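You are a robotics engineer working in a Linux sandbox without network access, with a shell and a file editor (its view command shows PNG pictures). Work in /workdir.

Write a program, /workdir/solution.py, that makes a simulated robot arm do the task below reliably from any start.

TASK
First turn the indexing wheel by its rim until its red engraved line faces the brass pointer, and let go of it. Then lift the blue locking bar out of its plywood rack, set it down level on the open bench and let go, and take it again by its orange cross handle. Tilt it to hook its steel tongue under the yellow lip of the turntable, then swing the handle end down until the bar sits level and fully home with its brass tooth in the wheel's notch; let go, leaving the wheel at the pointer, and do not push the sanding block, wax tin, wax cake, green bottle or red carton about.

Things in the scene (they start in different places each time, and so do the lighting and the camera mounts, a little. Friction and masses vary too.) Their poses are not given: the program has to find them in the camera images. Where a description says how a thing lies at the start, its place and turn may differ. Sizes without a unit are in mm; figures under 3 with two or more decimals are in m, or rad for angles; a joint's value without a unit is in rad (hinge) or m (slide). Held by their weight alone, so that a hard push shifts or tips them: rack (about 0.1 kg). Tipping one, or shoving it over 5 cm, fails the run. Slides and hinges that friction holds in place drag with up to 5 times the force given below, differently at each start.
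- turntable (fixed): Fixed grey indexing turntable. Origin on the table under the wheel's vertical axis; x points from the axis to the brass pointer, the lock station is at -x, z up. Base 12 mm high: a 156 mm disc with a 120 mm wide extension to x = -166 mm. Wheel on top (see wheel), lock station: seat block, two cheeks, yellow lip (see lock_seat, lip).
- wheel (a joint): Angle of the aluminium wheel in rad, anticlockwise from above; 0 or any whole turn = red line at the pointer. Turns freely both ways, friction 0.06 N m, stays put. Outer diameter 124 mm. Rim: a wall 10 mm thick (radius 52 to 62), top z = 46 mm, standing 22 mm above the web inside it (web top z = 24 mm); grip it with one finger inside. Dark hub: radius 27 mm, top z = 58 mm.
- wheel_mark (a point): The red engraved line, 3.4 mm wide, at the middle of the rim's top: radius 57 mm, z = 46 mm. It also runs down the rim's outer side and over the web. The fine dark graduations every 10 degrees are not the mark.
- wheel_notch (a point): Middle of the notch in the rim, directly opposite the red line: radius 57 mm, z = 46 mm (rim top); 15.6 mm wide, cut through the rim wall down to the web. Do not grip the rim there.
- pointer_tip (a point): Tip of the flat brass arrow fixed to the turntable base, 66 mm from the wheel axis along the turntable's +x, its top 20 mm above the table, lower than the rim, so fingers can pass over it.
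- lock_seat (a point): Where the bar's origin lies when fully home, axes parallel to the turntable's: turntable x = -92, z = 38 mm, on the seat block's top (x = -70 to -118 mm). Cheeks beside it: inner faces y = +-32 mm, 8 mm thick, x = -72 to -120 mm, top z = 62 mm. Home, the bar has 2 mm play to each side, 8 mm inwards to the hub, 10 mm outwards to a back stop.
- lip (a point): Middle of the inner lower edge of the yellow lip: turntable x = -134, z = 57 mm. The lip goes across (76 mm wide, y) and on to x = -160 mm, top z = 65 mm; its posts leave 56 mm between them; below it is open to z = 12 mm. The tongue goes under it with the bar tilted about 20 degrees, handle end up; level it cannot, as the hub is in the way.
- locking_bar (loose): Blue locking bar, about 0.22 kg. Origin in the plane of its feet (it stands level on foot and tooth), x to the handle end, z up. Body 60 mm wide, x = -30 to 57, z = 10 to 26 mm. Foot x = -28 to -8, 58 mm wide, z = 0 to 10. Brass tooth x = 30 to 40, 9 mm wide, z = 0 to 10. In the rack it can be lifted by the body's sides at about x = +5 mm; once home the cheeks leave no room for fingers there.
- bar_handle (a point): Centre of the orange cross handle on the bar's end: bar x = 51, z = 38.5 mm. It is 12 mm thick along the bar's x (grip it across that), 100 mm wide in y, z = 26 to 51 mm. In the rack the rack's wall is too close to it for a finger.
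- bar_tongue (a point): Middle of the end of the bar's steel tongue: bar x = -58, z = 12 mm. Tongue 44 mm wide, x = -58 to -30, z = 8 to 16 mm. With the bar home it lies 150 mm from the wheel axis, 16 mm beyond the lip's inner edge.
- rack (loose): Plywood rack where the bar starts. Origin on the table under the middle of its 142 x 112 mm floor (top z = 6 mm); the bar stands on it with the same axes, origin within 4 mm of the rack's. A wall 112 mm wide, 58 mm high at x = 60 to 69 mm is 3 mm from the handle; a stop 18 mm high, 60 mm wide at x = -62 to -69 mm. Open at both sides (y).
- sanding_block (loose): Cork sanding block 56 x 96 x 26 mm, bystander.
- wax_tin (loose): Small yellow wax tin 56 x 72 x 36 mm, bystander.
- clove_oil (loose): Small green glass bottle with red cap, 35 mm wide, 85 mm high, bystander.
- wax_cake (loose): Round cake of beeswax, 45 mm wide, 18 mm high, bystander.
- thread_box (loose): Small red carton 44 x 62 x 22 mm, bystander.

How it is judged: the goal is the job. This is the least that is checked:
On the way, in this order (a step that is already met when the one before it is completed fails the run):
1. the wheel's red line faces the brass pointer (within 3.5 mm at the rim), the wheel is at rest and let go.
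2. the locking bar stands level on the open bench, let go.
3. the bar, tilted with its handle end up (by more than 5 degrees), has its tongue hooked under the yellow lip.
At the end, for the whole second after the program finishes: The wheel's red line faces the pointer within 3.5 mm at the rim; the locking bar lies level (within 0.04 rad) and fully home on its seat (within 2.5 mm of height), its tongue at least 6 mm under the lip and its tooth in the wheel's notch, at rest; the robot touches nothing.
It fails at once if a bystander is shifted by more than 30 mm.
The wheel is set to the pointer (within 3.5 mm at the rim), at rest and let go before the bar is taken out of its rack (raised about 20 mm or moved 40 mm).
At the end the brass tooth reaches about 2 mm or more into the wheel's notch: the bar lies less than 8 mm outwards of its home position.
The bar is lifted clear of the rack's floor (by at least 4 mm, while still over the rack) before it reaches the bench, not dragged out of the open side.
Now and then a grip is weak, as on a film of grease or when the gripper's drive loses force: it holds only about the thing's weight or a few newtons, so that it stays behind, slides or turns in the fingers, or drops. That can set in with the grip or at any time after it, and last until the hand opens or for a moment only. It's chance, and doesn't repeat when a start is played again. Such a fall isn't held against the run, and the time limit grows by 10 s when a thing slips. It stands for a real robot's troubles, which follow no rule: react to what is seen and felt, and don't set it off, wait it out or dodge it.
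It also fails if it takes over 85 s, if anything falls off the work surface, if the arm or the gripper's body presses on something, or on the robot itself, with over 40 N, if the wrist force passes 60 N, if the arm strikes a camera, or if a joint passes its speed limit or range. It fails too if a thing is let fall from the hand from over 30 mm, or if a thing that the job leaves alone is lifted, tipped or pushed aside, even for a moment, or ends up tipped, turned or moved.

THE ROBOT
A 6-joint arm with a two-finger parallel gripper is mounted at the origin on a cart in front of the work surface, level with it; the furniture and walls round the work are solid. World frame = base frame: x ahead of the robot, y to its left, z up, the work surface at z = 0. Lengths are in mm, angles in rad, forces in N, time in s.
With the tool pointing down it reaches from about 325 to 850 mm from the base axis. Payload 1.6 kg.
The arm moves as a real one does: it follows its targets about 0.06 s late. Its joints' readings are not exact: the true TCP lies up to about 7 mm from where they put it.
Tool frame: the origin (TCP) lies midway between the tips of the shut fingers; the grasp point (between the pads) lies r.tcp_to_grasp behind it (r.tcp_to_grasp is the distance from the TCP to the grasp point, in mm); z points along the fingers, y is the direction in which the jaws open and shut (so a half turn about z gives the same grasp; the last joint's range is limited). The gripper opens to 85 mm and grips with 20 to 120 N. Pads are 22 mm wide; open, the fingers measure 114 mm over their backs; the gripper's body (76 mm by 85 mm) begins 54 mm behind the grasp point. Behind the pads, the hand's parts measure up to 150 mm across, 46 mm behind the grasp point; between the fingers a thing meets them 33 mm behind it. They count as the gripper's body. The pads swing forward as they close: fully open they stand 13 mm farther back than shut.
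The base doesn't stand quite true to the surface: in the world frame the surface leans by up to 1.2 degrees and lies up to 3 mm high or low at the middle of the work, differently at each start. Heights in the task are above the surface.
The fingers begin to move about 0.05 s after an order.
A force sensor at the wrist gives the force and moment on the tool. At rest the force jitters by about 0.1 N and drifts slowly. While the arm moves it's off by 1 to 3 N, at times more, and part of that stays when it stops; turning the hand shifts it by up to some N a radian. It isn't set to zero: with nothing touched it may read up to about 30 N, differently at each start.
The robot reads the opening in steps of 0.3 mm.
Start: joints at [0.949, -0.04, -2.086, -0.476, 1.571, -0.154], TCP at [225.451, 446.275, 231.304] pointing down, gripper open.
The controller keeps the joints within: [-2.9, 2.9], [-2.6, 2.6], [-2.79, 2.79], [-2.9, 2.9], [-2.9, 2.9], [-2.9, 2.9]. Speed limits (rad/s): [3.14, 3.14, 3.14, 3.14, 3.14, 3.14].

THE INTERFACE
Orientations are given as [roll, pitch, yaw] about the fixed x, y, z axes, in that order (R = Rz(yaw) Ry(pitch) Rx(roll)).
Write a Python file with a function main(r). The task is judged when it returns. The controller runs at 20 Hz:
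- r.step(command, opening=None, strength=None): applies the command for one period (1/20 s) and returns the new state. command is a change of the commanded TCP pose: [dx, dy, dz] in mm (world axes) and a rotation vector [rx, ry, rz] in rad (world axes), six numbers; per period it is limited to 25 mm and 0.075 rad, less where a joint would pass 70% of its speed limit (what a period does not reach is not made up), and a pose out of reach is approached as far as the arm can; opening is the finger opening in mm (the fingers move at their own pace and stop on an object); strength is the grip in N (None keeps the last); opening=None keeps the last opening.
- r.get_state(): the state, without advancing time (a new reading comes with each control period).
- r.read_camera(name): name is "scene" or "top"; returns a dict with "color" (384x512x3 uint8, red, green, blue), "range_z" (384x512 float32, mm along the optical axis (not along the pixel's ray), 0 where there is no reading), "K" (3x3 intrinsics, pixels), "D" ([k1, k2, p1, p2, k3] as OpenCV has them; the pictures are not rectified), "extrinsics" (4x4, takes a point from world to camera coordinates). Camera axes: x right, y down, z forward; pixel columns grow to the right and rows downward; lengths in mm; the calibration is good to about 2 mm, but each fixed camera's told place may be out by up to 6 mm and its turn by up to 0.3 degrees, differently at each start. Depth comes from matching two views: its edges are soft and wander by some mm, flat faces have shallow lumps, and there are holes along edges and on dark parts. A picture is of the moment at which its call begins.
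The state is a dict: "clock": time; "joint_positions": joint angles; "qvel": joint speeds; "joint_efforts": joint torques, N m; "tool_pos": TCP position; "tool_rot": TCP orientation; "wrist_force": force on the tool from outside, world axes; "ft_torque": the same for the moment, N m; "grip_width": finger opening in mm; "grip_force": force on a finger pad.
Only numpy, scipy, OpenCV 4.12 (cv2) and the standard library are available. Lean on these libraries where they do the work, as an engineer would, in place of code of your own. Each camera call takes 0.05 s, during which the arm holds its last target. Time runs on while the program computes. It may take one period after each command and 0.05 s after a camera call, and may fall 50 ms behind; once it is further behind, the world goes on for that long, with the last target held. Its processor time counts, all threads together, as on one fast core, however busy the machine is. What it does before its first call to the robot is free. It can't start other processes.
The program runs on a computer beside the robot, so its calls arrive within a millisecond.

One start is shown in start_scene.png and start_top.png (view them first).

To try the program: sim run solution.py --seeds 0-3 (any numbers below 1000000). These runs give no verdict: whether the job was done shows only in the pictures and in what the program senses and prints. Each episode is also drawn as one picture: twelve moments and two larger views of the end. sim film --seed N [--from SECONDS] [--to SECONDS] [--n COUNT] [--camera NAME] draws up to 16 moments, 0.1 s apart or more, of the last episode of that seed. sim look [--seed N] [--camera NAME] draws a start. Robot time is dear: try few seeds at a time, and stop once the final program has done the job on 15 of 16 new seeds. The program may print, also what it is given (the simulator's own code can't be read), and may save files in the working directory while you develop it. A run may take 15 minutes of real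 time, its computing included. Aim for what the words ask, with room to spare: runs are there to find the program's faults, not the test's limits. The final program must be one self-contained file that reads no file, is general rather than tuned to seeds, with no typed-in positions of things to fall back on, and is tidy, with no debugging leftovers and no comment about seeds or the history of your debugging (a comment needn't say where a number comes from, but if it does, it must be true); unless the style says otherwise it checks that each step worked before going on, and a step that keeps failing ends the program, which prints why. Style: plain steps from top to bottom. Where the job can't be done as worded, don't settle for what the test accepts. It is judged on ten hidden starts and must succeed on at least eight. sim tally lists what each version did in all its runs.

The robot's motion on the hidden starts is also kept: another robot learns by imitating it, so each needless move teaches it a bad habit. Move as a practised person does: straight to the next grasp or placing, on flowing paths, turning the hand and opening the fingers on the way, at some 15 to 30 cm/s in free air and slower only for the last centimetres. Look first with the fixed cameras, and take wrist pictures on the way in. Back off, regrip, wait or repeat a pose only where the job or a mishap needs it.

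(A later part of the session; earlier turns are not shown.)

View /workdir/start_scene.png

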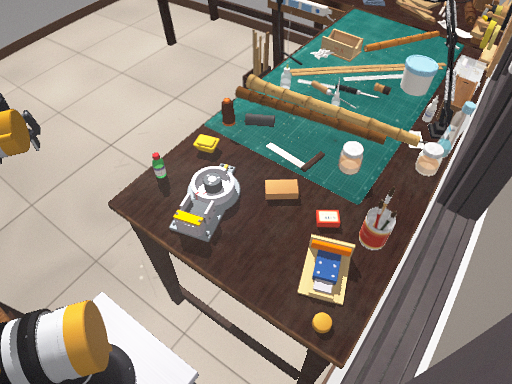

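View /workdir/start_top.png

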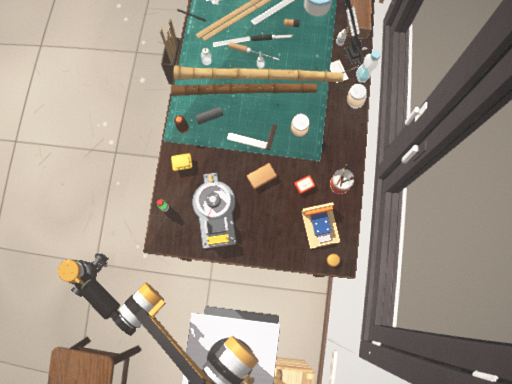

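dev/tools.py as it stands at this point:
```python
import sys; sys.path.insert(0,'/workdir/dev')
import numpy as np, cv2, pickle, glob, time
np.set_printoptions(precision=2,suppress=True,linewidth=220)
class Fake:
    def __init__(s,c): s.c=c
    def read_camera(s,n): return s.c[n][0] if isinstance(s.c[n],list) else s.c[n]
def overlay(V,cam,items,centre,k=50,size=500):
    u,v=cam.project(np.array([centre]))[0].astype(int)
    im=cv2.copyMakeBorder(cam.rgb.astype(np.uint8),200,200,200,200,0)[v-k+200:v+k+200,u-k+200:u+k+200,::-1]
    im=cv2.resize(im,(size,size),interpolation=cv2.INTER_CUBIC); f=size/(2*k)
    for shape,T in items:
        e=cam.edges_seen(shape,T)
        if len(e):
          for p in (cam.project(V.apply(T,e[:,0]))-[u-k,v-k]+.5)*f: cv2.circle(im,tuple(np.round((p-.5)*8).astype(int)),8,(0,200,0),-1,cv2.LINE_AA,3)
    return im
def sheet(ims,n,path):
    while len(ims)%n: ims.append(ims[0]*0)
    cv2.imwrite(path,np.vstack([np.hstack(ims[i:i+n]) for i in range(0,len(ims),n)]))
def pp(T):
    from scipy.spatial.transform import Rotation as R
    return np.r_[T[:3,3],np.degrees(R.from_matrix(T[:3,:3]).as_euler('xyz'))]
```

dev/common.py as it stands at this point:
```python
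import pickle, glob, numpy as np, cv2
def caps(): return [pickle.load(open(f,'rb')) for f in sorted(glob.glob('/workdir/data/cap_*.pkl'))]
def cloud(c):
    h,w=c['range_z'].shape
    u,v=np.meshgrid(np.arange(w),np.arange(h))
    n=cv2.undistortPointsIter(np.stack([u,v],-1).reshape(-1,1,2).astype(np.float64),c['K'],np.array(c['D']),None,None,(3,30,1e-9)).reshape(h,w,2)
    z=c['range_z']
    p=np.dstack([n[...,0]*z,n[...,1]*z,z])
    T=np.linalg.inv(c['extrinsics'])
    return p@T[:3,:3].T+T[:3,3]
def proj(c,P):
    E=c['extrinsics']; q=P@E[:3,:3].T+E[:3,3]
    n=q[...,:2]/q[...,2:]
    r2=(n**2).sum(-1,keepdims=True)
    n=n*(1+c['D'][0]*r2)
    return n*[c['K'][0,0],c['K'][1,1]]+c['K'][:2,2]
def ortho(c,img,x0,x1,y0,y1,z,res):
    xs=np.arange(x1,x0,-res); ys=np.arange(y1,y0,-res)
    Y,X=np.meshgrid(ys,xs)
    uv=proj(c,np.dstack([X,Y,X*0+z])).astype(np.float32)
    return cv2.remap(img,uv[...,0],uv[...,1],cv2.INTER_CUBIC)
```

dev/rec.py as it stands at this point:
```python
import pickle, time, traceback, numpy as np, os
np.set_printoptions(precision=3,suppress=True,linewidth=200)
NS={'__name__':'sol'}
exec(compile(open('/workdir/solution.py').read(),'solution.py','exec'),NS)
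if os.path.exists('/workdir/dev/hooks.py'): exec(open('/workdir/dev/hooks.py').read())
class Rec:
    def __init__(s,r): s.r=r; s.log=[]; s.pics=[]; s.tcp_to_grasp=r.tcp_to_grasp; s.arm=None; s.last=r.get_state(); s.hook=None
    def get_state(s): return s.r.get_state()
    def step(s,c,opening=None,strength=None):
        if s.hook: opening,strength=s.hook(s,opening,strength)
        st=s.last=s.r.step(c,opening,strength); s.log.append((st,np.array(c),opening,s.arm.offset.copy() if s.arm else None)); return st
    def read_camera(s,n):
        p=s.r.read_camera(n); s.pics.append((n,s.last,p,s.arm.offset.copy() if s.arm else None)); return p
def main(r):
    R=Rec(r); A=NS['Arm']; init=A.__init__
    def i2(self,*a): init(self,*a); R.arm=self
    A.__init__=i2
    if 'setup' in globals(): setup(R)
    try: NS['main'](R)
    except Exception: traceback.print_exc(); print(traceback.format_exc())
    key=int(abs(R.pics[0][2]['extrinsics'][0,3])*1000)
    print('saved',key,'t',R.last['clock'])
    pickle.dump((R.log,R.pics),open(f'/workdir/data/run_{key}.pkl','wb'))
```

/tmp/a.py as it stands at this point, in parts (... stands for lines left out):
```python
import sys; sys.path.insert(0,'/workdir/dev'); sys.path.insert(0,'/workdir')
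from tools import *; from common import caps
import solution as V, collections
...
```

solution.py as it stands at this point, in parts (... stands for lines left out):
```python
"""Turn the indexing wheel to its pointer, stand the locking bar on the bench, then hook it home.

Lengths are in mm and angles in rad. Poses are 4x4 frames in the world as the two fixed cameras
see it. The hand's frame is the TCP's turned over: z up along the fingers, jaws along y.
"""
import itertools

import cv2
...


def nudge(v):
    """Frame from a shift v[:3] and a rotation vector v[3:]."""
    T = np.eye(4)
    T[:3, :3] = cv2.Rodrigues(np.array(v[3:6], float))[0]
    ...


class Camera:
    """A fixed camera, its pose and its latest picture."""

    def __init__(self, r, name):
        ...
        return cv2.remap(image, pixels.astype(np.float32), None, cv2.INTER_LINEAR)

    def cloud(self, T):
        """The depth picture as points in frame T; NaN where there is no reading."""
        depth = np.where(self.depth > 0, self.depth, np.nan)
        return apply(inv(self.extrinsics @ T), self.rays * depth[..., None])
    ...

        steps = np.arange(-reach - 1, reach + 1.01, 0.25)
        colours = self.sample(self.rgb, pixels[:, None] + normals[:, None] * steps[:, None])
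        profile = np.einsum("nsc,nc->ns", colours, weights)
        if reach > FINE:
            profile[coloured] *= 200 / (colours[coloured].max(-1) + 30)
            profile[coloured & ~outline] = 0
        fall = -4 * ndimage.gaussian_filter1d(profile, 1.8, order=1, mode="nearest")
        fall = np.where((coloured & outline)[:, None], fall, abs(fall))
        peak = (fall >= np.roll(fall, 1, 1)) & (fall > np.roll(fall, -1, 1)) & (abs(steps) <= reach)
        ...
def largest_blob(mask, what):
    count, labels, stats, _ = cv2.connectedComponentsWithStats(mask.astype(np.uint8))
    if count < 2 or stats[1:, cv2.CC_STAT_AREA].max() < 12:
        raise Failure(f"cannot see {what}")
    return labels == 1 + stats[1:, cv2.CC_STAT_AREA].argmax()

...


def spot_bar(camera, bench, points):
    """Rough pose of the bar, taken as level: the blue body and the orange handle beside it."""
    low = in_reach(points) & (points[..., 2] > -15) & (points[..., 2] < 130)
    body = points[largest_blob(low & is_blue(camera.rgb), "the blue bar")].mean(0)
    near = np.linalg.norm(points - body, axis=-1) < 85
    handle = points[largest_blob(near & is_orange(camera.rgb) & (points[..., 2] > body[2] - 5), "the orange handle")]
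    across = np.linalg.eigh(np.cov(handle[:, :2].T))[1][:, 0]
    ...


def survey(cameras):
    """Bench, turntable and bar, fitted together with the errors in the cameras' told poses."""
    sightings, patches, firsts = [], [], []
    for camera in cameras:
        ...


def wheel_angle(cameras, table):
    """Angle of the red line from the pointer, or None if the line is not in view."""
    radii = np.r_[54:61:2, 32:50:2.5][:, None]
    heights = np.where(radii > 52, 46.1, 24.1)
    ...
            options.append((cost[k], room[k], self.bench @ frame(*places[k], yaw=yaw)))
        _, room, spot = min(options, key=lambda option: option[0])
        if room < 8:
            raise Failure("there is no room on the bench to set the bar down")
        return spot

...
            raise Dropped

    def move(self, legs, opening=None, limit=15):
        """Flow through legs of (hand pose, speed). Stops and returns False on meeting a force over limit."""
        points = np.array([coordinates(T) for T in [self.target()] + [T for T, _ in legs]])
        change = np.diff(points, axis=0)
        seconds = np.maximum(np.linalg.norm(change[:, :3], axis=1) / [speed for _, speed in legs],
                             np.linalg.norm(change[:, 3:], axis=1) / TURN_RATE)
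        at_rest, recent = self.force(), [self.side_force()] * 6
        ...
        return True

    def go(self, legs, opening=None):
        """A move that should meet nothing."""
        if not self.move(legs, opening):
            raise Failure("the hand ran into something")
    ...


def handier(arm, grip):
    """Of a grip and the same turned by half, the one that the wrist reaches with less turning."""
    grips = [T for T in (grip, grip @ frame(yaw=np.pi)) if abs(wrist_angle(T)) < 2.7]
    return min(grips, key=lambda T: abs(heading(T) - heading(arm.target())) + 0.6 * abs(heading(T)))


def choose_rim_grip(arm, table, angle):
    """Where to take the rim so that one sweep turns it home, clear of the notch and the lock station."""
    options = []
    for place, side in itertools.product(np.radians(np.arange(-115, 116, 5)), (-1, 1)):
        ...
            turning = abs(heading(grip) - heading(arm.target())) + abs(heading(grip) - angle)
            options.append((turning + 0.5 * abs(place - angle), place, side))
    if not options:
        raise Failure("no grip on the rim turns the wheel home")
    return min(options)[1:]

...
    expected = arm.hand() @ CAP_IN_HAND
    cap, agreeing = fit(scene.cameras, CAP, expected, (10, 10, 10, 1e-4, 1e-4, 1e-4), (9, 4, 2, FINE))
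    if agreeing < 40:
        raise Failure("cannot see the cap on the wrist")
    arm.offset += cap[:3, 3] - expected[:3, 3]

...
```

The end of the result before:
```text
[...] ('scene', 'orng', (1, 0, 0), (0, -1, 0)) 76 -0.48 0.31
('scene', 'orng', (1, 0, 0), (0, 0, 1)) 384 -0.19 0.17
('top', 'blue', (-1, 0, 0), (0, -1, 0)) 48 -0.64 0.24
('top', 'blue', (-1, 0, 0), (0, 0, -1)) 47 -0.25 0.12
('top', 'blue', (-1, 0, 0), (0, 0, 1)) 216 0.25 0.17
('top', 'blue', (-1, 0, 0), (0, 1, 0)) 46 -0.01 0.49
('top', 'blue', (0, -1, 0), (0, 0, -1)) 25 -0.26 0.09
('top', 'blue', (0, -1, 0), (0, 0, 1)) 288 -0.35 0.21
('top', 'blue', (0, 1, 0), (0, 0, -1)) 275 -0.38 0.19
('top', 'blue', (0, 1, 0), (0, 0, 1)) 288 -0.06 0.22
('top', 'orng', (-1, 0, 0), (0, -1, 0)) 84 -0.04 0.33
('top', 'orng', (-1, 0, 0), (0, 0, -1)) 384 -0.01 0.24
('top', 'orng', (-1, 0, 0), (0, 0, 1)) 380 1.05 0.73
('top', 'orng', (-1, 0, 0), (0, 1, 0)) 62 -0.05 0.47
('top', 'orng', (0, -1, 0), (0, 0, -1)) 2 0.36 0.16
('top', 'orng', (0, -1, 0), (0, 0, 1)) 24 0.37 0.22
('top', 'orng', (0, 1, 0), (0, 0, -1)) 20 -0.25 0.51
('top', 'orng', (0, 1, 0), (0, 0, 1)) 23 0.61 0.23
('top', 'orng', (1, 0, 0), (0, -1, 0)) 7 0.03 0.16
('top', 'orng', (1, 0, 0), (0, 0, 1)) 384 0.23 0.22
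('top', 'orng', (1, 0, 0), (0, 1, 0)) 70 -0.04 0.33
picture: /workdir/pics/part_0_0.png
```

```bash
cd /workdir; cat > /tmp/a.py <<'E'
import sys; sys.path.insert(0,'/workdir/dev'); sys.path.insert(0,'/workdir')
from tools import *; from common import caps
import collections, types
src=open('solution.py').read()
def variant(name,*reps):
    s=src
    for a,b in reps:
        assert a in s,a; s=s.replace(a,b)
    V=types.ModuleType('V'); exec(s,V.__dict__)
    out=[];solo=[];tt=[]
    for c in C:
        cams=[V.Camera(Fake(c),n) for n in('scene','top')]
        bench,table,bar=V.survey(cams)
        out.append(pp(V.inv(bar)@V.fit(cams,V.BAR,bar,V.LOOSE)[0]))
        tt.append(pp(V.inv(table)@V.fit(cams,V.TURNTABLE,table,V.LOOSE)[0]))
    print(name,'\n  bar',np.mean(out,0),np.std(out,0),'\n  tt ',np.mean(tt,0),np.std(tt,0))
    log,pics=pickle.load(open('data/run_346928.pkl','rb'))
    r=Fake({p[0]:p[2] for p in pics[:2]}); cams=[V.Camera(r,n) for n in('scene','top')]; bench,table,bar=V.survey(cams)
    inh=V.frame(0,51,-33.566,0,0,-np.pi/2)
    for i in (5,6):
        r.c={p[0]:p[2] for p in pics[2*i:2*i+2]}; [c.shoot() for c in cams]; st=pics[2*i][1]
        H=V.frame(*pics[2*i][3])@V.frame(*st['tool_pos'],*st['tool_rot'])@V.FLIP
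        T=H@inh if i==6 else H@V.frame(0,0,-32)@inh
        print('  run',i,pp(V.inv(T)@V.fit(cams,V.BAR,T,V.LOOSE)[0]))
C=caps()
line='profile = np.einsum("nsc,nc->ns", colours, weights)'
variant('base')
g=lambda p:(line,f'profile = np.einsum("nsc,nc->ns", colours if reach > FINE else 255*(colours/255)**{p}, weights)')
variant('gamma2.2',g(2.2))
sil=("        fall = -4 *","        profile[coloured & ~outline] = 0\n        fall = -4 *")
variant('sil',sil)
variant('sil+gamma',sil,g(2.2))
variant('chroma',("if reach > FINE:","if True:"))
variant('chroma60',("if reach > FINE:","if True:"),("200 / (colours[coloured].max(-1) + 30)","250 / (colours[coloured].max(-1) + 100)"))
variant('sigma1',("1.8, order=1","1.0, order=1"))
E
OMP_NUM_THREADS=1 python3 /tmp/a.py
```

```text
base 
  bar [ 2.21  0.19 -1.76  0.21 -3.36 -0.04] [0.61 0.51 0.77 1.25 1.55 0.34] 
  tt  [ 0.11 -0.01  0.37  0.23 -0.21 -0.08] [0.12 0.12 0.31 0.17 0.12 0.05]
  run 5 [ 1.01 -2.78  0.26 -1.41 -2.98 -1.04]
  run 6 [ 3.23  0.83  0.34 -1.41 -1.17 -2.03]
gamma2.2 
  bar [ 2.43  0.07 -2.21 -0.16 -3.33 -0.14] [0.73 0.53 0.73 1.4  1.37 0.45] 
  tt  [ 0.24 -0.13  0.04 -0.15 -0.25 -0.08] [0.14 0.17 0.31 0.11 0.13 0.06]
  run 5 [ 3.44 -0.37 -4.19 -2.98 -3.62 -1.46]
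  run 6 [ 3.33  1.6  -1.09 -1.65 -0.5  -1.76]
sil 
  bar [ 2.06  0.21 -2.66  0.19 -2.88 -0.07] [0.75 0.6  1.19 1.72 1.26 0.5 ] 
  tt  [ 0.08  0.03  0.27  0.24 -0.15 -0.07] [0.1  0.1  0.31 0.19 0.14 0.06]
  run 5 [ 2.43 -1.17 -2.48 -2.42 -2.5  -1.18]
  run 6 [ 3.42  2.51 -1.41 -2.48 -0.95 -1.5 ]
sil+gamma 
  bar [ 2.56  0.23 -3.15 -0.02 -3.67 -0.15] [0.99 0.47 1.28 1.44 1.73 0.51] 
  tt  [ 0.19 -0.12 -0.02 -0.16 -0.2  -0.07] [0.13 0.14 0.3  0.11 0.14 0.06]
  run 5 [ 4.76  1.08 -6.77 -4.03 -4.01 -1.86]
  run 6 [ 3.53  2.83 -2.68 -2.84 -0.83 -1.42]
chroma 
  bar [ 0.72  0.06 -1.03  0.11 -0.84  0.01] [0.68 0.49 1.   1.22 1.24 0.38] 
  tt  [ 0.02  0.08  0.19  0.27 -0.07 -0.04] [0.11 0.11 0.31 0.2  0.14 0.06]
  run 5 [ 0.43 -2.54  1.19 -0.37 -0.88 -0.83]
  run 6 [ 3.14  2.36 -0.17 -1.16 -0.68 -1.38]
chroma60 
  bar [ 1.09  0.09 -1.48  0.09 -1.41 -0.01] [0.66 0.5  1.01 1.4  1.23 0.44] 
  tt  [ 0.04  0.06  0.21  0.26 -0.1  -0.05] [0.1  0.11 0.32 0.19 0.14 0.06]
  run 5 [ 0.92 -2.12  0.22 -0.83 -1.21 -0.89]
  run 6 [ 3.26  2.47 -0.54 -1.48 -0.77 -1.49]
sigma1 
  bar [ 2.29  0.24 -2.02  0.31 -3.26 -0.  ] [0.6  0.54 0.66 1.28 1.46 0.35] 
  tt  [ 0.1   0.    0.36  0.25 -0.19 -0.08] [0.12 0.14 0.33 0.18 0.12 0.05]
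  run 5 [ 1.05 -2.77  0.23 -1.32 -2.9  -1.13]
  run 6 [ 3.1   1.06 -0.1  -1.54 -0.95 -1.81]
```

```bash
cd /workdir; cat > solution.py <<'E'
"""Turn the indexing wheel to its pointer, stand the locking bar on the bench, then hook it home.

Lengths are in mm and angles in rad. Poses are 4x4 frames in the world as the two fixed cameras
see it. The hand's frame is the TCP's turned over: z up along the fingers, jaws along y.
The job itself is in do_job, at the end of the file.
"""
import itertools

import cv2
import numpy as np
from numpy.linalg import inv, norm
from scipy import ndimage
from scipy.optimize import least_squares
from scipy.spatial import KDTree
from scipy.spatial.transform import Rotation


class Failure(Exception):
    """The job cannot go on; the message says why."""


class Mishap(Exception):
    """A step went wrong, but may be tried again."""


# ---------------------------------------------------------------- geometry

def frame(x=0.0, y=0.0, z=0.0, roll=0.0, pitch=0.0, yaw=0.0):
    T = np.eye(4)
    T[:3, :3] = Rotation.from_euler("xyz", [roll, pitch, yaw]).as_matrix()
    T[:3, 3] = x, y, z
    return T


def coordinates(T):
    return np.r_[T[:3, 3], Rotation.from_matrix(T[:3, :3]).as_euler("xyz")]


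def nudge(v):
    """Frame from a shift v[:3] and a rotation vector v[3:]."""
    T = np.eye(4)
    T[:3, :3] = cv2.Rodrigues(np.array(v[3:], float))[0]
    T[:3, 3] = v[:3]
    return T


def plane_frame(slope_x, slope_y, height):
    return nudge([0, 0, height, slope_y, -slope_x, 0])


def apply(T, points):
    return np.asarray(points, float) @ T[:3, :3].T + T[:3, 3]


def raised(T, height):
    return frame(z=height) @ T


def heading(T):
    return np.arctan2(T[1, 0], T[0, 0])


def lean(T):
    return np.arccos(np.clip(T[2, 2], -1, 1))


def wrap(angle):
    return (angle + np.pi) % (2 * np.pi) - np.pi


def polar(radius, angle, z):
    return np.stack(np.broadcast_arrays(radius * np.cos(angle), radius * np.sin(angle), z), -1)


def in_reach(points):
    radius = np.hypot(points[..., 0], points[..., 1])
    return (radius > 325) & (radius < 850) & (points[..., 0] > 0)


# ---------------------------------------------------------------- shapes

# Weights on red, green and blue that make a part's edges stand out.
GREY, YELLOW, BLUE, ORANGE = (0, 0.3, 0.7), (0.6, 0.4, -1), (-1, 0, 1), (1, -0.25, -0.75)


class Shape:
    """Boxes and rings that make up a thing, with points along the edges of those given a colour."""

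    def __init__(self):
        self.solids = []
        self.edges = np.empty((0, 4, 3))    # point, normals of its two faces, colour weights

    def box(self, x0, x1, width, z0, z1, colour=None, y=0.0):
        lo, hi = np.array([x0, y - width / 2, z0]), np.array([x1, y + width / 2, z1])
        self.solids.append(lambda p: ((p > lo) & (p < hi)).all(-1))
        faces = itertools.product(range(3), (-1, 1))
        for (a, sign_a), (b, sign_b) in itertools.combinations(faces, 2):
            if a != b and (colour != GREY or (b, sign_b) == (2, 1)):
                points = np.linspace(lo + 4, hi - 4, max(int(((hi - lo)[3 - a - b] - 4) / 3), 0))
                points[:, a], points[:, b] = (hi if sign_a > 0 else lo)[a], (hi if sign_b > 0 else lo)[b]
                self.add_edges(points, sign_a * np.eye(3)[a], sign_b * np.eye(3)[b], colour)
        return self

    def ring(self, r0, r1, z0, z1, colour=None):
        def holds(p):
            radius = np.hypot(p[..., 0], p[..., 1])
            return (radius >= r0) & (radius < r1) & (p[..., 2] > z0) & (p[..., 2] < z1)

        self.solids.append(holds)
        for radius, out in ((r0, -1), (r1, 1)):
            angles = np.linspace(0, 2 * np.pi, int(2 * radius), endpoint=False)
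            self.add_edges(polar(radius, angles, z1), polar(out, angles, 0), (0, 0, 1), colour)
            if colour != GREY:
                self.add_edges(polar(radius, angles, z0), polar(out, angles, 0), (0, 0, -1), colour)
        return self

    def add_edges(self, points, normal_a, normal_b, colour):
        if colour is not None:
            rows = np.stack(np.broadcast_arrays(points, normal_a, normal_b, colour), 1)
            self.edges = np.concatenate([self.edges, rows])

    def hides(self, points, eye):
        """Which points the shape hides from an eye, all in its own frame."""
        rays = (eye - points) / norm(eye - points, axis=1, keepdims=True)
        along = points[:, None] + rays[:, None] * np.r_[0.3, 2:80:4][:, None]
        return np.any([holds(along).any(1) for holds in self.solids], 0)


TURNTABLE = (Shape()
             .ring(0, 78, 0, 12, GREY)                 # base: disc, extension, tab under the pointer
             .box(-166, -50, 120, 0, 12, GREY)
             .box(70, 105, 50, 0, 12, GREY)
             .ring(0, 77, 0, 12.5)                     # these three cover the seams between them
             .box(-100, 0, 118, 0, 12.5)
             .box(0, 90, 48, 0, 12.5)
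             .ring(0, 61, 12, 24)                      # web
             .ring(52, 62, 12, 46, GREY)               # rim
             .ring(0, 27, 24, 58, GREY)                # hub
             .box(-118, -70, 64, 12, 38)               # seat
             .box(-120, -72, 8, 12, 62, GREY, y=36)    # cheeks
             .box(-120, -72, 8, 12, 62, GREY, y=-36)
             .box(-165, -134, 76, 12, 56)              # posts and back stop
             .box(-160, -134, 76, 57, 65, YELLOW))     # lip
BAR = (Shape()
       .box(-30, 57, 60, 10, 26, BLUE)                 # body
       .box(45, 57, 100, 26, 51, ORANGE)               # handle
       .box(-58, -30, 44, 8, 16))                      # tongue
RACK = Shape().box(-71, 71, 112, 0, 6, GREY).box(60, 69, 112, 6, 58, GREY)
CAP = Shape().ring(0, 31, -17, 0, YELLOW)              # the yellow cap on top of the robot's wrist
CAP_IN_HAND = frame(z=272)

# Points on the undersides of the bar and of the hand, for keeping them clear of things.
BAR_UNDERSIDE = np.array([(x, y, z) for x, half, z in ((-58, 22, 8), (-28, 29, 0), (-8, 29, 0), (20, 30, 10),
                                                       (40, 4, 0), (57, 30, 10), (51, 50, 26))
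                          for y in (-half, 0, half)], float)
HAND_UNDERSIDE = np.array([(0, y, 0) for y in (-20, 0, 20)] + [(0, y, 13) for y in (-50, 50)]
                          + [(0, y, 60) for y in (-75, 75)] + [(x, 0, 70) for x in (-38, 38)], float)


# ---------------------------------------------------------------- cameras

FINE = 1.25    # pixels searched to each side of an edge in the last round of a fit

# How far a fitted pose may be expected to lie from the guess, along and about its own axes.
FLAT = (15, 15, 0.01, 1e-4, 1e-4, 0.15)
LOOSE = (15, 15, 15, 0.3, 0.3, 0.3)
HELD = (2, 2, 1, 0.008, 0.015, 0.02)


class Camera:
    """A fixed camera, its pose and its latest picture."""

    def __init__(self, r, name):
        self.r, self.name = r, name
        shot = self.shoot()
        self.K, self.D = np.array(shot["K"], float), np.array(shot["D"], float)
        self.extrinsics = np.array(shot["extrinsics"], float)
        v, u = np.indices(self.depth.shape)
        pixels = np.dstack([u, v]).astype(np.float32)
        rays = cv2.undistortPoints(pixels.reshape(-1, 1, 2), self.K, self.D).reshape(pixels.shape)
        self.rays = np.dstack([rays, np.ones_like(rays[..., 0])])

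    def shoot(self):
        shot = self.r.read_camera(self.name)
        self.rgb, self.depth = shot["color"].astype(np.float32), shot["range_z"]
        self.nearest = cv2.erode(np.where(self.depth > 0, self.depth, 1e4), np.ones((3, 3)))
        return shot

    def eye(self, T):
        """The camera's place in frame T."""
        return inv(self.extrinsics @ T)[:3, 3]

    def project(self, points, extrinsics=None):
        local = apply(self.extrinsics if extrinsics is None else extrinsics, points)
        pixels = cv2.projectPoints(local.reshape(-1, 3), np.zeros(3), np.zeros(3), self.K, self.D)[0]
        return pixels.reshape(local.shape[:-1] + (2,))

    @staticmethod
    def sample(image, pixels):
        return cv2.remap(image, pixels.astype(np.float32), None, cv2.INTER_LINEAR)

    def cloud(self, T):
        """The depth picture as points in frame T; NaN where there is no reading."""
        depth = np.where(self.depth > 0, self.depth, np.nan)
        return apply(inv(self.extrinsics @ T), self.rays * depth[..., None])

    def sees(self, points, things):
        """Which points are in the picture, hidden neither by the arm nor by things (shape, pose)."""
        nearest = self.sample(self.nearest, self.project(points)[None])[0]
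        seen = nearest > apply(self.extrinsics, points)[:, 2] - 90
        for shape, T in things:
            seen &= ~shape.hides(apply(inv(T), points), self.eye(T))
        return seen

    def edges_seen(self, shape, T, others=()):
        """The edges in view. Of coloured parts only the outline counts, since the hue changes there."""
        points, normal_a, normal_b, weights = shape.edges.transpose(1, 0, 2)
        rays = self.eye(T) - points
        outline = (rays * normal_a).sum(1) * (rays * normal_b).sum(1) < 0
        edges = shape.edges[outline | (weights == GREY).all(1)]
        return edges[self.sees(apply(T, edges[:, 0]), [(shape, T), *others])]

    def match(self, edges, T, reach):
        """Find the edges of a shape at T in the picture, within reach pixels: points, pixels, normals."""
        points, normal_a, normal_b, weights = edges.transpose(1, 0, 2)
        pixels, along, out = (self.project(apply(T, points + shift))
                              for shift in (0, np.cross(normal_a, normal_b), normal_a + normal_b))
        normals = (along - pixels)[:, ::-1] * [1, -1]
        normals /= norm(normals, axis=1, keepdims=True) + 1e-9
        normals *= np.sign(((out - pixels) * normals).sum(1, keepdims=True))

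        steps = np.arange(-reach - 1, reach + 1.01, 0.25)
        colours = self.sample(self.rgb, pixels[:, None] + normals[:, None] * steps[:, None])
        grey = (weights == GREY).all(1, keepdims=True)
        profile = np.einsum("nsc,nc->ns", colours, weights) * np.where(grey, 1, 200 / (colours.max(-1) + 30))
        fall = -4 * ndimage.gaussian_filter1d(profile, 1.8, order=1, mode="nearest")
        fall = np.where(grey, abs(fall), fall)
        peak = (fall >= np.roll(fall, 1, 1)) & (fall > np.roll(fall, -1, 1)) & (abs(steps) <= reach)
        score = peak * fall * np.exp(-(steps / reach) ** 2)
        found = score.max(1) > 10
        best = score[found].argmax(1)
        before, at, after = (fall[found, best + k] for k in (-1, 0, 1))
        shift = steps[best] + 0.125 * (after - before) / (2 * at - before - after)
        return points[found], pixels[found] + normals[found] * shift[:, None], normals[found]

    def misfit(self, matches, T, extrinsics=None):
        points, pixels, normals = matches
        if not len(points):
            return np.zeros(0)
        return ((self.project(apply(T, points), extrinsics) - pixels) * normals).sum(1)


def robust(errors, scale=0.6):
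    """Pixel errors as residuals in which those well beyond scale count for little."""
    return 0.7 * scale * np.sign(errors) * np.sqrt(np.log1p((errors / scale) ** 2))


def fit(cameras, shape, guess, spread, reaches=(4, 2, FINE), others=()):
    """Pose of a shape from its edges near a guess, and the number of edge points that agree with it."""
    views = [(camera, camera.edges_seen(shape, guess, others)) for camera in cameras]
    views = [(camera, edges) for camera, edges in views if len(edges)]
    if not views:
        return guess, 0

    def pose(x):
        return guess @ nudge(x * spread)

    def errors(x):
        return np.concatenate([camera.misfit(found, pose(x)) for camera, found in matches])

    x = np.zeros(6)
    for reach in reaches:
        matches = [(camera, camera.match(edges, pose(x), reach)) for camera, edges in views]
        x = least_squares(lambda x: np.r_[robust(errors(x), reach / 2), x], x, method="lm", ftol=1e-2).x
    return pose(x), int((abs(errors(x)) < 0.7).sum())


# ---------------------------------------------------------------- finding things

def largest_blob(mask, what):
    count, labels, stats, _ = cv2.connectedComponentsWithStats(mask.astype(np.uint8))
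    if count < 2 or stats[1:, cv2.CC_STAT_AREA].max() < 12:
        raise Failure(f"cannot see {what}")
    return labels == 1 + stats[1:, cv2.CC_STAT_AREA].argmax()


def find_bench(camera):
    """The bench's plane as one camera's depth has it, and the points that lie on it."""
    points = camera.cloud(np.eye(4))[::2, ::2]
    rgb = cv2.blur(camera.rgb, (5, 5))[::2, ::2]
    level = in_reach(points) & (abs(points[..., 2]) < 25)
    points = points[level & (abs(rgb - np.median(rgb[level], 0)).max(-1) < 16)]
    A, keep = np.c_[points[:, :2], np.ones(len(points))], np.ones(len(points), bool)
    for _ in range(3):
        plane = np.linalg.lstsq(A[keep], points[keep, 2], rcond=None)[0]
        error = A @ plane - points[:, 2]
        keep = abs(error) < 2.5 * error[keep].std()
    return plane_frame(*plane), points[keep]


def spot_turntable(camera, points):
    """Rough pose of the turntable on the bench: the large grey thing with the yellow lip at its rear."""
    red, green, blue = cv2.split(camera.rgb)
    most, least = np.max([red, green, blue], 0), np.min([red, green, blue], 0)
    low = in_reach(points) & (points[..., 2] > -15) & (points[..., 2] < 85)
    grey = largest_blob(low & (least > 0.8 * most) & (most > 60), "the turntable")
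    beside = cv2.dilate(grey.astype(np.uint8), np.ones((13, 13))) > 0
    yellow = (green > 0.75 * red) & (green > 1.5 * blue) & (green > 100)
    lip = points[largest_blob(low & beside & yellow & (points[..., 2] > 45), "the yellow lip")].mean(0)
    points = points[grey]
    axis = points[(norm(points - lip, axis=1) > 90) & (points[:, 2] > 20)].mean(0) - lip
    return frame(*lip[:2], yaw=np.arctan2(axis[1], axis[0])) @ frame(147)


def spot_bar(camera, points):
    """Rough pose of the bar over the bench, taken as level: the blue body and the orange handle."""
    red, green, blue = cv2.split(camera.rgb)
    low = in_reach(points) & (points[..., 2] > -15) & (points[..., 2] < 160)
    body = points[largest_blob(low & (blue > 1.5 * red + 15) & (blue > 1.2 * green), "the blue bar")].mean(0)
    near = (norm(points - body, axis=-1) < 85) & (points[..., 2] > body[2] - 5)
    handle = points[largest_blob(near & (red > green + 8) & (red > 1.6 * blue + 35), "the orange handle")]
    axis = handle.mean(0) - body
    spreads, directions = np.linalg.eigh(np.cov(handle[:, :2].T))
    if spreads[1] > 15 ** 2:    # enough of the handle shows to tell how it lies
        axis = directions[:, 0] * np.sign(directions[:, 0] @ axis[:2])
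    return frame(*body[:2], body[2] - 24, yaw=np.arctan2(axis[1], axis[0])) @ frame(-6)


def survey(cameras):
    """Bench, turntable and bar, fitted together with the errors in the cameras' told poses."""
    sightings, patches = [], []
    for camera in cameras:
        bench, patch = find_bench(camera)
        points = camera.cloud(bench)
        table, bar = spot_turntable(camera, points), spot_bar(camera, points)
        bar[2, 3] = 6    # on the rack's floor
        poses, sighting = [], []
        for shape, rough in ((TURNTABLE, table), (BAR, bar)):
            T, agreeing = fit([camera], shape, bench @ rough, FLAT, (6, 3, 2))
            if agreeing < 40:
                raise Failure("the turntable or the bar does not look as it should")
            poses.append(T)
            sighting.append(camera.match(camera.edges_seen(shape, T), T, FINE))
        sightings.append(sighting)
        patches.append(apply(camera.extrinsics, patch[::len(patch) // 100]))
    middle = (poses[0][:2, 3] + poses[1][:2, 3]) / 2

    def unpack(x):
        """x: each camera's pose (12), the bench (3) and each depth scale (2) in units of their doubt; two places."""
        extrinsics = [nudge(error * [3, 3, 3, 0.002, 0.002, 0.002]) @ camera.extrinsics
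                      for error, camera in zip(x[:12].reshape(2, 6), cameras)]
        bench = frame(*middle) @ plane_frame(*x[12:15] * [0.012, 0.012, 2]) @ frame(*-middle)
        placed = [bench @ frame(T[0, 3] + dx, T[1, 3] + dy, z, yaw=heading(T) + turn / 100)
                  for T, (dx, dy, turn), z in zip(poses, x[17:].reshape(2, 3), (0, 6))]
        return extrinsics, bench, placed

    def residuals(x, scale):
        extrinsics, bench, placed = unpack(x)
        rows = [x[:17]]
        for camera, E, sighting, patch, stretch in zip(cameras, extrinsics, sightings, patches, x[15:17]):
            rows += [robust(camera.misfit(found, T, E), scale) for found, T in zip(sighting, placed)]
            heights = apply(inv(E @ bench), patch * (1 + 0.003 * stretch))[:, 2]
            rows.append(heights / (patch[:, 2] / 500) ** 2)
        return np.concatenate(rows)

    x = np.zeros(23)
    for scale in (50, 0.6):
        x = least_squares(residuals, x, method="lm", ftol=1e-3, args=(scale,)).x
    extrinsics, bench, (table, bar) = unpack(x)
    for camera, E in zip(cameras, extrinsics):
        camera.extrinsics = E
    return bench, table, bar


class Surroundings:
    """Maps of the bench from the first pictures: how high things stand, and where it is bare."""

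    CELL = 4.0

    def __init__(self, scene_camera, top_camera, bench, table, rack):
        self.bench = bench
        self.grid = np.stack(np.mgrid[0:900:self.CELL, -850:850:self.CELL, 0:1], -1)[:, :, 0]

        known = apply(inv(bench), np.vstack([apply(table, TURNTABLE.edges[:, 0]), apply(rack, RACK.edges[:, 0])]))
        with_bar = np.vstack([known, apply(inv(bench) @ rack, BAR.edges[:, 0])])
        points = scene_camera.cloud(bench)
        points = points[(points[..., 2] > 12) & (points[..., 2] < 200) & in_reach(points)]
        points = points[KDTree(with_bar[:, :2]).query(points[:, :2])[0] > 20]
        points = np.vstack([points * [1, 1, 1.2], known])    # depth rounds off the tops of slim things
        height = np.zeros(self.grid.shape[:2], np.float32)
        np.maximum.at(height, self.cells(points), points[:, 2])
        self.height = cv2.dilate(height, cv2.getStructuringElement(cv2.MORPH_ELLIPSE, (11, 11)))
        self.headroom = ndimage.distance_transform_edt(height < 70) * self.CELL

        # The bare bench is level and has the bench's hue, in the light or in shadow.
        pixels = top_camera.project(apply(bench, self.grid))
        rgb = top_camera.sample(top_camera.rgb, pixels)
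        level = abs(top_camera.sample(top_camera.cloud(bench)[..., 2].astype(np.float32), pixels)) < 30
        level = ndimage.binary_closing(level, iterations=3)
        colour = np.median(rgb[level & in_reach(self.grid)], 0)
        hue = abs(rgb / (rgb.sum(-1, keepdims=True) + 1) - colour / colour.sum()).max(-1)
        bare = ndimage.median_filter(level & (hue < 0.07) & (rgb.sum(-1) < 1.6 * colour.sum()), 3)
        self.room = ndimage.distance_transform_edt(bare & (height == 0)) * self.CELL

    def cells(self, points):
        index = np.round((points[..., :2] - self.grid[0, 0, :2]) / self.CELL).astype(int)
        return tuple(np.moveaxis(index.clip(0, np.array(self.grid.shape[:2]) - 1), -1, 0))

    def gap_under(self, points):
        """How far world points lie above the things within 20 mm of them."""
        points = apply(inv(self.bench), points)
        return points[..., 2] - self.height[self.cells(points)]

    def clearance(self, places, yaw):
        """Room round the bar, and round the hand on either grip, at places on the bench."""
        outline = [(x, y, 0) for x in (-58, -34) for y in (-25, 0, 25)] + [(80, 0, 0)]
        outline += [(x, y, 0) for x in (-10, 12, 34, 57) for y in (-52, -26, 0, 26, 52)]
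        low = self.room[self.cells(places[:, None] + apply(frame(yaw=yaw), outline))]
        high = self.headroom[self.cells(places[:, None] + apply(frame(yaw=yaw), [(5, 0, 0), (51, 0, 0)]))]
        return np.minimum(low.min(1), high.min(1) - 80)

    def free_spot(self, bar, home):
        """Where to stand the bar: with room round it, and little out of its way home."""
        places = self.grid[::2, ::2][self.room[::2, ::2] > 45]
        places = places[abs(norm(places, axis=1) - 570) < 190]
        options = []
        for yaw in heading(home) + np.radians(np.arange(-90, 91, 15)):
            room = self.clearance(places, yaw)
            way = sum(norm(places[:, :2] - T[:2, 3], axis=1) for T in (bar, home))
            turning = abs(wrap(yaw - heading(bar))) + 1.3 * abs(yaw - heading(home))
            cost = way + 100 * turning + 4 * (35 - room).clip(0) + 30 * (18 - room).clip(0)
            options += [(cost[k], yaw, *places[k]) for k in np.argsort(cost)[:1] if room[k] > 8]
        if not options:
            raise Failure("there is no room on the bench to set the bar down")
        _, yaw, *place = min(options)
        return self.bench @ frame(*place, yaw=yaw)


class Scene:
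    """The cameras and what they tell of the things."""

    def __init__(self, r):
        self.cameras = [Camera(r, "scene"), Camera(r, "top")]
        self.bench, self.table, self.bar = survey(self.cameras)
        self.rack = self.bar @ frame(z=-6)
        self.home = self.table @ frame(-92, 0, 38)
        self.around = Surroundings(*self.cameras, self.bench, self.table, self.rack)

    def look(self):
        for camera in self.cameras:
            camera.shoot()

    def wheel_angle(self):
        """Angle of the red line from the pointer, or None if the line is not in view."""
        radii = np.r_[54:61:2, 32:50:2.5][:, None]
        heights = np.where(radii > 52, 46.1, 24.1)

        def redness(camera, angles):
            rgb = camera.sample(camera.rgb, camera.project(apply(self.table, polar(radii, angles, heights))))
            return rgb[..., 0] - rgb[..., 1] - abs(rgb[..., 1] - rgb[..., 2])

        angles = np.radians(np.arange(-180, 180, 1.5))
        ridges = sum(ndimage.white_tophat(redness(camera, angles).clip(0), (1, 11), mode="wrap").clip(0, 40)
                     for camera in self.cameras)
        rough = angles[ndimage.gaussian_filter1d(ridges.sum(0), 1, mode="wrap").argmax()]

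        angles = rough + np.radians(np.arange(-10, 10.1, 0.5))
        line = apply(self.table, polar(radii, rough, heights)[:, 0])
        middles, weights = [], []
        for camera in self.cameras:
            red = redness(camera, angles)
            red -= np.maximum(red[:, :3].mean(1), red[:, -3:].mean(1)).clip(-10)[:, None]
            strength = red.max(1)
            good = (strength > 12) & camera.sees(line, [(TURNTABLE, self.table)])
            core = (red[good] - 0.3 * strength[good, None]).clip(0)
            middles.extend(core @ angles / core.sum(1))
            weights.extend(radii[good, 0] ** 2 * strength[good].clip(0, 50))
        off = np.array(middles) - np.median(middles or [0])
        if (abs(off) < 0.04).sum() < 4:
            return None
        return np.average(middles, weights=weights / (1 + (off / 0.03) ** 2))

    def fit_bar(self, guess, spread, reaches=(4, 2, FINE)):
        return fit(self.cameras, BAR, guess, spread, reaches, [(TURNTABLE, self.table)])

    def find_bar(self, expected, spread):
        """The bar's pose, and whether that is as expected. The pose is None if it cannot be made out."""
        bar, agreeing = self.fit_bar(expected, LOOSE)
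        moved = inv(expected) @ bar
        if agreeing > 70 and norm(apply(moved, [10, 0, 25]) - [10, 0, 25]) < 8 and lean(moved) < 0.08:
            return self.fit_bar(expected, spread)[0], True
        fits = [(bar, agreeing)]
        for camera in self.cameras:
            try:
                rough = self.bench @ spot_bar(camera, camera.cloud(self.bench))
            except Failure:
                continue
            for roll, pitch in ((0, 0), (0.35, 0), (-0.35, 0), (0, 0.35), (0, -0.35), (0, -0.7)):
                guess = rough @ frame(6, 0, 24, roll, pitch) @ frame(-6, 0, -24)
                fits.append(fit(self.cameras, BAR, guess, LOOSE, (7, 4, 2)))
            break
        bar, agreeing = self.fit_bar(max(fits, key=lambda found: found[1])[0], LOOSE)
        return bar if agreeing > 70 else None, False

    def stands_on_open_bench(self, bar):
        bar = inv(self.bench) @ bar
        feet = apply(bar, [(-28, -29, 0), (-28, 29, 0), (40, 0, 0), (80, 0, 0)])
        return lean(bar) < 0.08 and abs(bar[2, 3]) < 4 and self.around.room[self.around.cells(feet)].min() > 0

    def lies_home(self, bar):
        off = inv(self.home) @ bar
        return lean(off) < 0.07 and (abs(off[:3, 3]) < [6.5, 4, 3.5]).all()


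# ---------------------------------------------------------------- the arm

PERIOD = 0.05
FAST, NEAR, TOUCH = 270, 100, 9    # mm/s: in free air, close to things, feeling for contact
TURN_RATE = 1.4                    # rad/s
SENSOR_TO_TIPS = 0.192             # m: lever of a force at the finger tips about the wrist sensor


def timed(points, seconds, blend=0.4):
    """A point for each period of a path through points, with its start, stop and corners smoothed."""
    times = np.r_[0, np.cumsum(seconds)]
    window = np.hanning(round(blend / PERIOD) + 1)[1:-1]
    clock = np.arange(2 - len(window), np.ceil(times[-1] / PERIOD) + len(window)) * PERIOD
    return np.transpose([np.convolve(np.interp(clock, times, column), window / window.sum(), "valid")
                         for column in np.transpose(points)])


def wrist_angle(hand):
    """The last joint's angle with the hand pointing down; the hand stands 76 mm beside the arm's plane."""
    x, y = hand[:2, 3]
    return np.arctan2(y, x) - np.arcsin(76 / np.hypot(x, y)) - heading(hand)


class Arm:
    def __init__(self, r):
        self.r, self.state = r, r.get_state()
        self.offset = np.zeros(3)    # from where the joints put the hand to where the cameras see it
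        self.sent = self.hand()      # the commanded pose, in the joints' terms
        self.load = None             # the bar's pose in the hand, while it is held
        self.load_width = 0.0

    def hand(self):
        return frame(*self.state["tool_pos"] + self.offset, *self.state["tool_rot"]) @ frame(roll=np.pi)

    def target(self):
        return frame(*self.offset) @ self.sent

    def felt(self):
        """Force on the finger tips and the twisting moment. The moments give the steadier level forces."""
        moment = self.state["ft_torque"]
        return np.array([-moment[1] / SENSOR_TO_TIPS, moment[0] / SENSOR_TO_TIPS,
                         self.state["wrist_force"][2], moment[2]])

    def step(self, hand=None, opening=None, strength=None):
        goal = self.sent if hand is None else frame(*-self.offset) @ hand
        turn = Rotation.from_matrix(goal[:3, :3] @ self.sent[:3, :3].T).as_rotvec()
        self.state = self.r.step(np.r_[goal[:3, 3] - self.sent[:3, 3], turn], opening, strength)
        self.sent = goal

    def move(self, legs, opening=None, after_rise=None, limit=12):
        """Flow through legs of (hand pose, speed). Stops and returns False on meeting a force over limit.

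        The fingers go to opening on the way, once the hand has risen by after_rise.
        """
        points = np.array([coordinates(T) for T in [self.target()] + [T for T, _ in legs]])
        change = np.diff(points, axis=0)
        seconds = np.maximum(norm(change[:, :3], axis=1) / [speed for _, speed in legs],
                             norm(change[:, 3:], axis=1) / TURN_RATE)
        path = timed(points, seconds + 1e-6)
        history = [self.felt()] * 6
        for before, point in zip([points[0], *path], path):
            clear = after_rise is None or self.hand()[2, 3] > points[0, 2] + after_rise
            self.step(frame(*point), opening if clear else None)
            if self.load is not None and self.state["grip_width"] < self.load_width - 4:
                self.load = None
                for share in (0.7, 1.1, 1.25):    # brake
                    self.step(frame(*point + share * (point - before)))
                raise Mishap("the bar slipped out of the fingers")
            history.append(self.felt())
            push = history[-1][2] - history[0][2]
            if abs(push) > limit or norm((history[-1] - history[-6])[:2]) > 15:
                self.step(raised(self.hand(), 0.3 * np.sign(push)))
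                return False
        return True

    def go(self, legs, opening=None, after_rise=None):
        """A move that should meet nothing."""
        if not self.move(legs, opening, after_rise):
            raise Mishap("the hand met something in its way")

    def grip(self, width, strength):
        """Close the fingers on a thing of that width."""
        for count in range(20):
            before = self.state["grip_width"]
            self.step(opening=0, strength=strength)
            if count > 1 and before - self.state["grip_width"] < 0.7:
                break
        self.load_width = self.state["grip_width"]
        if abs(self.load_width - width) > 4:
            raise Mishap("the fingers did not close on the bar")

    def let_go(self, opening):
        self.load = None
        for _ in range(12):
            self.step(opening=opening)
            if self.state["grip_width"] > opening - 5:
                break

    def handier(self, grip):
        """Of a grip and the same turned by half, the one that the wrist reaches with less turning."""
        grips = [T for T in (grip, grip @ frame(yaw=np.pi)) if abs(wrist_angle(T)) < 2.7]
        return min(grips, key=lambda T: abs(heading(T) - heading(self.sent)) + 0.6 * abs(heading(T)))


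def route(arm, scene, end, rise=0.0):
    """Legs that lift the hand by rise, then arch to end so that it and its load clear the things between."""
    start = raised(arm.target(), rise)
    points = np.linspace(coordinates(start), coordinates(end), 8 + int(norm((end - start)[:3, 3]) / 20))
    underside = HAND_UNDERSIDE if arm.load is None else np.vstack([HAND_UNDERSIDE, apply(arm.load, BAR_UNDERSIDE)])
    gaps = scene.around.gap_under(np.array([apply(frame(*point), underside) for point in points])).min(1)
    z = points[:, 2] + (14 - gaps).clip(0)
    for _ in range(len(z) ** 2):    # pull the path taut
        z[1:-1] = np.maximum(z[1:-1], (z[:-2] + z[2:]) / 2)
    points[:, 2] = z
    lift = [(raised(arm.target(), min(rise, 6)), NEAR)]
    return lift + [(frame(*point), FAST) for point in points] + [(end, FAST)]


def look(arm, scene, spread=(4, 4, 1.5)):
    """Take pictures, and correct the hand's position by the yellow cap on the wrist. True if that is seen."""
    arm.step()
    scene.look()
    expected = arm.hand() @ CAP_IN_HAND
    cap, agreeing = fit(scene.cameras, CAP, expected, (*spread, 1e-4, 1e-4, 1e-4), (spread[0], 2, FINE))
    if agreeing > 30:
        arm.offset += (cap - expected)[:3, 3]
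    return agreeing > 30


# ---------------------------------------------------------------- the wheel

RIM_RADIUS, RIM_WIDTH, RIM_OPENING = 56.4, 11.2, 24    # for flat pads on the curved wall
WHEEL_TOLERANCE = 2.0 / 57


def rim_grip(scene, place, side, z=34):
    return scene.table @ frame(yaw=place) @ frame(RIM_RADIUS, 0, z, yaw=side * np.pi / 2)


def choose_rim_grip(arm, scene, angle):
    """Where to take the rim so that one sweep turns it home, clear of the notch and the lock station."""
    options = []
    for place, side in itertools.product(np.radians(np.arange(-115, 116, 5)), (-1, 1)):
        grip, end = rim_grip(scene, place, side), place - angle
        if (abs(end) < 2.01 and abs(wrap(end - np.pi)) > 0.6 and abs(heading(grip) - angle) < 3
                and max(abs(wrist_angle(grip)), abs(wrist_angle(grip) + angle)) < 2.7):
            turning = abs(heading(grip) - heading(arm.sent)) + abs(heading(grip) - angle)
            knuckle = apply(scene.table, polar(110, np.linspace(place, end, 12), 85))
            crowded = scene.around.gap_under(knuckle).min() < 0
            line_hidden = end < 0.9    # the cameras see the pointer past the hand only from its right
            options.append((0.5 * turning + 0.3 * abs(end) + 2 * line_hidden + 4 * crowded, place, side))
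    if not options:
        raise Failure("no grip on the rim turns the wheel home")
    return min(options)[1:]


class RimHold:
    """The hand on the rim. It gives way to every force but the wheel's drag, so that the grip does not twist."""

    def __init__(self, arm, scene, place, side):
        self.arm, self.scene, self.place, self.side = arm, scene, place, side
        self.free = arm.felt()
        self.give = np.zeros(3)

    def step(self, place, opening=None, strength=None):
        felt = self.arm.felt() - self.free
        outward, forward, up = (self.scene.table @ frame(yaw=place))[:3, :3].T
        self.give += (outward * np.clip(0.03 * felt[:3] @ outward, -0.7, 0.7)
                      + forward * np.clip(-0.6 * felt[3], -0.5, 0.5) + up * np.clip(0.006 * felt[2], -0.3, 0.3))
        self.arm.step(frame(*self.give) @ rim_grip(self.scene, place, self.side), opening, strength)

    def close(self):
        for opening, strength in zip((19, 16, 14, 12, 10, 0, 0, 0, 0), (20, 20, 20, 20, 20, 30, 50, 70, 90)):
            self.step(self.place, opening, strength)
        if abs(self.arm.state["grip_width"] - RIM_WIDTH) > 4:
            raise Mishap("the fingers did not close on the rim")

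    def turn(self, angle):
        for place in timed([[self.place], [self.place + angle]], [abs(angle) / 1.2], 0.6)[:, 0]:
            self.step(place)
        self.place += angle
        self.step(self.place)


def turn_wheel(arm, scene, angle):
    """Take the rim, turn the wheel back by angle and let go."""
    place, side = choose_rim_grip(arm, scene, angle)
    above, over_rim, astride, down = (rim_grip(scene, place, side, z) for z in (74, 51, 43, 34))
    arm.go(route(arm, scene, above), RIM_OPENING)
    if not look(arm, scene, (9, 9, 9)):
        raise Failure("cannot see the cap on the wrist")
    hold = RimHold(arm, scene, place, side)
    if not arm.move([(over_rim, NEAR), (astride, 25), (down, NEAR)], limit=7):
        raise Mishap("a finger landed on the wheel")
    hold.close()
    hold.turn(-angle)
    if hold.place > 0.85:
        scene.look()
        rest = scene.wheel_angle()
        if rest is not None and 0.015 < abs(rest) < 0.2:
            hold.turn(-rest)
    arm.let_go(RIM_OPENING)


# ---------------------------------------------------------------- the bar

def body_grip(arm, bar):
    return arm.handier(bar @ frame(5, 0, 4))


def handle_grip(arm, bar):
    return arm.handier(bar @ frame(51, 0, 33, yaw=np.pi / 2))


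def go_above_body(arm, scene, rise=0.0):
    arm.go(route(arm, scene, body_grip(arm, scene.bar) @ frame(z=55), rise), 85, rise * 0.8 - 1)


def take_body(arm, scene):
    grip = body_grip(arm, scene.bar)
    arm.go([(grip @ frame(z=12), FAST), (grip, 60)])
    arm.grip(60, 22)
    arm.load = inv(arm.hand()) @ scene.bar
    arm.load[1, 3] = 0    # the jaws centre it


def set_down(arm, scene):
    """Carry the bar to a free spot, lower it until the bench bears it, and let go."""
    spot = scene.around.free_spot(arm.hand() @ arm.load, scene.home)
    down = spot @ inv(arm.load)
    legs = route(arm, scene, raised(down, 22), 12) + [(raised(down, 2.5), NEAR), (raised(down, -7), TOUCH)]
    if arm.move(legs, limit=8):
        raise Mishap("the bar did not meet the bench")
    bar = inv(scene.bench) @ arm.hand() @ arm.load
    if norm(bar[:2, 3] - (inv(scene.bench) @ spot)[:2, 3]) > 10:
        raise Mishap("the bar met something on its way")
    scene.bar = scene.bench @ frame(*bar[:2, 3], yaw=heading(bar))
    arm.let_go(arm.load_width + 18)


def swing_to_handle(arm, scene):
    """From the body's sides up over the handle, turning the hand and narrowing the fingers on the way."""
    above = handle_grip(arm, scene.bar) @ frame(z=32)
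    start, end = coordinates(raised(arm.target(), 38)), coordinates(above)
    over = start + 0.2 * (end - start)
    over[2] = end[2]
    arm.go([(frame(*start), FAST), (frame(*over), FAST), (above, FAST)], 30, 55)


def take_handle(arm, scene):
    grip = handle_grip(arm, scene.bar)
    arm.go([(grip @ frame(z=20), NEAR), (grip @ frame(z=15), 50), (grip, NEAR)], 30)
    arm.grip(12, 60)
    load = coordinates(inv(arm.hand()) @ scene.bar @ frame(51, 0, 40))
    load[1] = 0    # the jaws centre it
    arm.load = frame(*load) @ frame(-51, 0, -40)


def station_pose(scene, x, height, degrees, y=0.0):
    """The bar tilted about its heel, which is x inwards of its home on the seat's rear edge and height above it."""
    return scene.home @ frame(x - 26, y, height, pitch=-np.radians(degrees)) @ frame(26)


def see_load(arm, scene):
    """Look how the bar sits in the hand."""
    look(arm, scene)
    bar, _ = scene.find_bar(arm.hand() @ arm.load, HELD)
    if bar is None:
        raise Mishap("cannot make out the bar in the hand")
    arm.load = inv(arm.hand()) @ bar


def lower_between_cheeks(arm, scene):
    """Bring the tilted bar over the station, look, and return the legs that lower it inside the lip."""
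    arm.go(route(arm, scene, station_pose(scene, 24, 42, 20) @ inv(arm.load), 12))
    see_load(arm, scene)


def hook_and_swing(arm, scene, y):
    def leg(x, height, degrees, speed):
        return station_pose(scene, x, height, degrees, y) @ inv(arm.load), speed

    legs = [leg(24, 29, 20, NEAR), leg(24, 5, 20, 50), leg(2, 4, 16, 60), leg(0, 2.5, 6, 45),
            leg(0, 2, 2, 25), leg(0, 0.5, 0, TOUCH), leg(0, -4, 0, TOUCH)]
    met = not arm.move(legs, limit=6)
    bar = inv(scene.home) @ arm.hand() @ arm.load
    print("seat", met, coordinates(bar), apply(bar, [(35, 0, 0), (-26, 0, 0)])[:, 2])


def main(r):
    scene = Scene(r)
    arm = Arm(r)
    angle = scene.wheel_angle()
    print("angle", np.degrees(angle))
    turn_wheel(arm, scene, angle)
    print(arm.offset)
    go_above_body(arm, scene, 34)
    look(arm, scene)
    print("after", np.degrees(scene.wheel_angle()), arm.offset)
E
cat > dev/hooks.py <<'E'
def setup(R):
    S=NS; m=S['main']; Sc=S['Scene']; i0=Sc.__init__
    def i1(self,*a): i0(self,*a); R.scene=self
    Sc.__init__=i1
    def main2(r):
        m(r); arm,sc=R.arm,R.scene; f=S['frame']
        spot=sc.around.free_spot(sc.bar,sc.home)
        arm.go(S['route'](arm,sc,spot@f(z=30)),0); arm.step(); S['look'](arm,sc,(5,5,5))
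        arm.move([(spot@f(z=9),100),(spot@f(z=-8),6)],limit=4)
        print('touch z',(np.linalg.inv(spot)@arm.hand())[2,3],arm.offset)
    S['main']=main2
E
sim run dev/rec.py --seeds 0-3
```

```text
seed 0: ran (13.42 s, 0.32 s of it while the program computed)
  peaks (forces smoothed over 0.04 s; joint_speed as a share of its limit): {'wrist_N': 18.45, 'joint_speed': 0.37}
  printed:
    angle 139.73478554947872
    [ 3.981 -2.429  2.583]
    after 2.870017928732158 [ 0.822 -3.785  1.442]
    touch z -0.7411920856049052 [ 2.484 -2.054  1.283]
    saved 346928 t 12.1167
seed 1: ran (13.89 s, 0.44 s of it while the program computed)
  peaks (forces smoothed over 0.04 s; joint_speed as a share of its limit): {'wrist_N': 25.79, 'joint_speed': 0.36}
  printed:
    angle 89.422017855192
    [2.141 1.978 2.935]
    after 3.440271803132597 [-0.035  0.063  2.268]
    touch z -0.4800585639584378 [1.896 1.348 1.764]
    saved 354351 t 12.5917
seed 2: ran (13.06 s, 0.21 s of it while the program computed)
  peaks (forces smoothed over 0.04 s; joint_speed as a share of its limit): {'wrist_N': 18.44, 'joint_speed': 0.34}
  printed:
    angle 118.93393408205591
    [3.587 3.033 2.552]
    after 2.1638654567179616 [1.369 1.217 1.833]
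    touch z -2.068989205850335 [1.846 2.513 1.283]
    saved 361347 t 11.7583
seed 3: ran (13.07 s, 0.28 s of it while the program computed)
  peaks (forces smoothed over 0.04 s; joint_speed as a share of its limit): {'wrist_N': 26.48, 'joint_speed': 0.35}
  printed:
    angle 66.86264926406757
    [ 0.056 -3.465  6.199]
    after -0.810531986310225 [-0.528 -2.987  5.692]
    touch z -1.9208041861957792 [-0.203 -2.714  5.132]
    saved 364604 t 11.775
seed 0 drawn, picture: /workdir/pics/film_18_0.png
seed 1 drawn, picture: /workdir/pics/film_18_1.png
seed 2 drawn, picture: /workdir/pics/film_18_2.png
seed 3 drawn, picture: /workdir/pics/film_18_3.png
4 run
```

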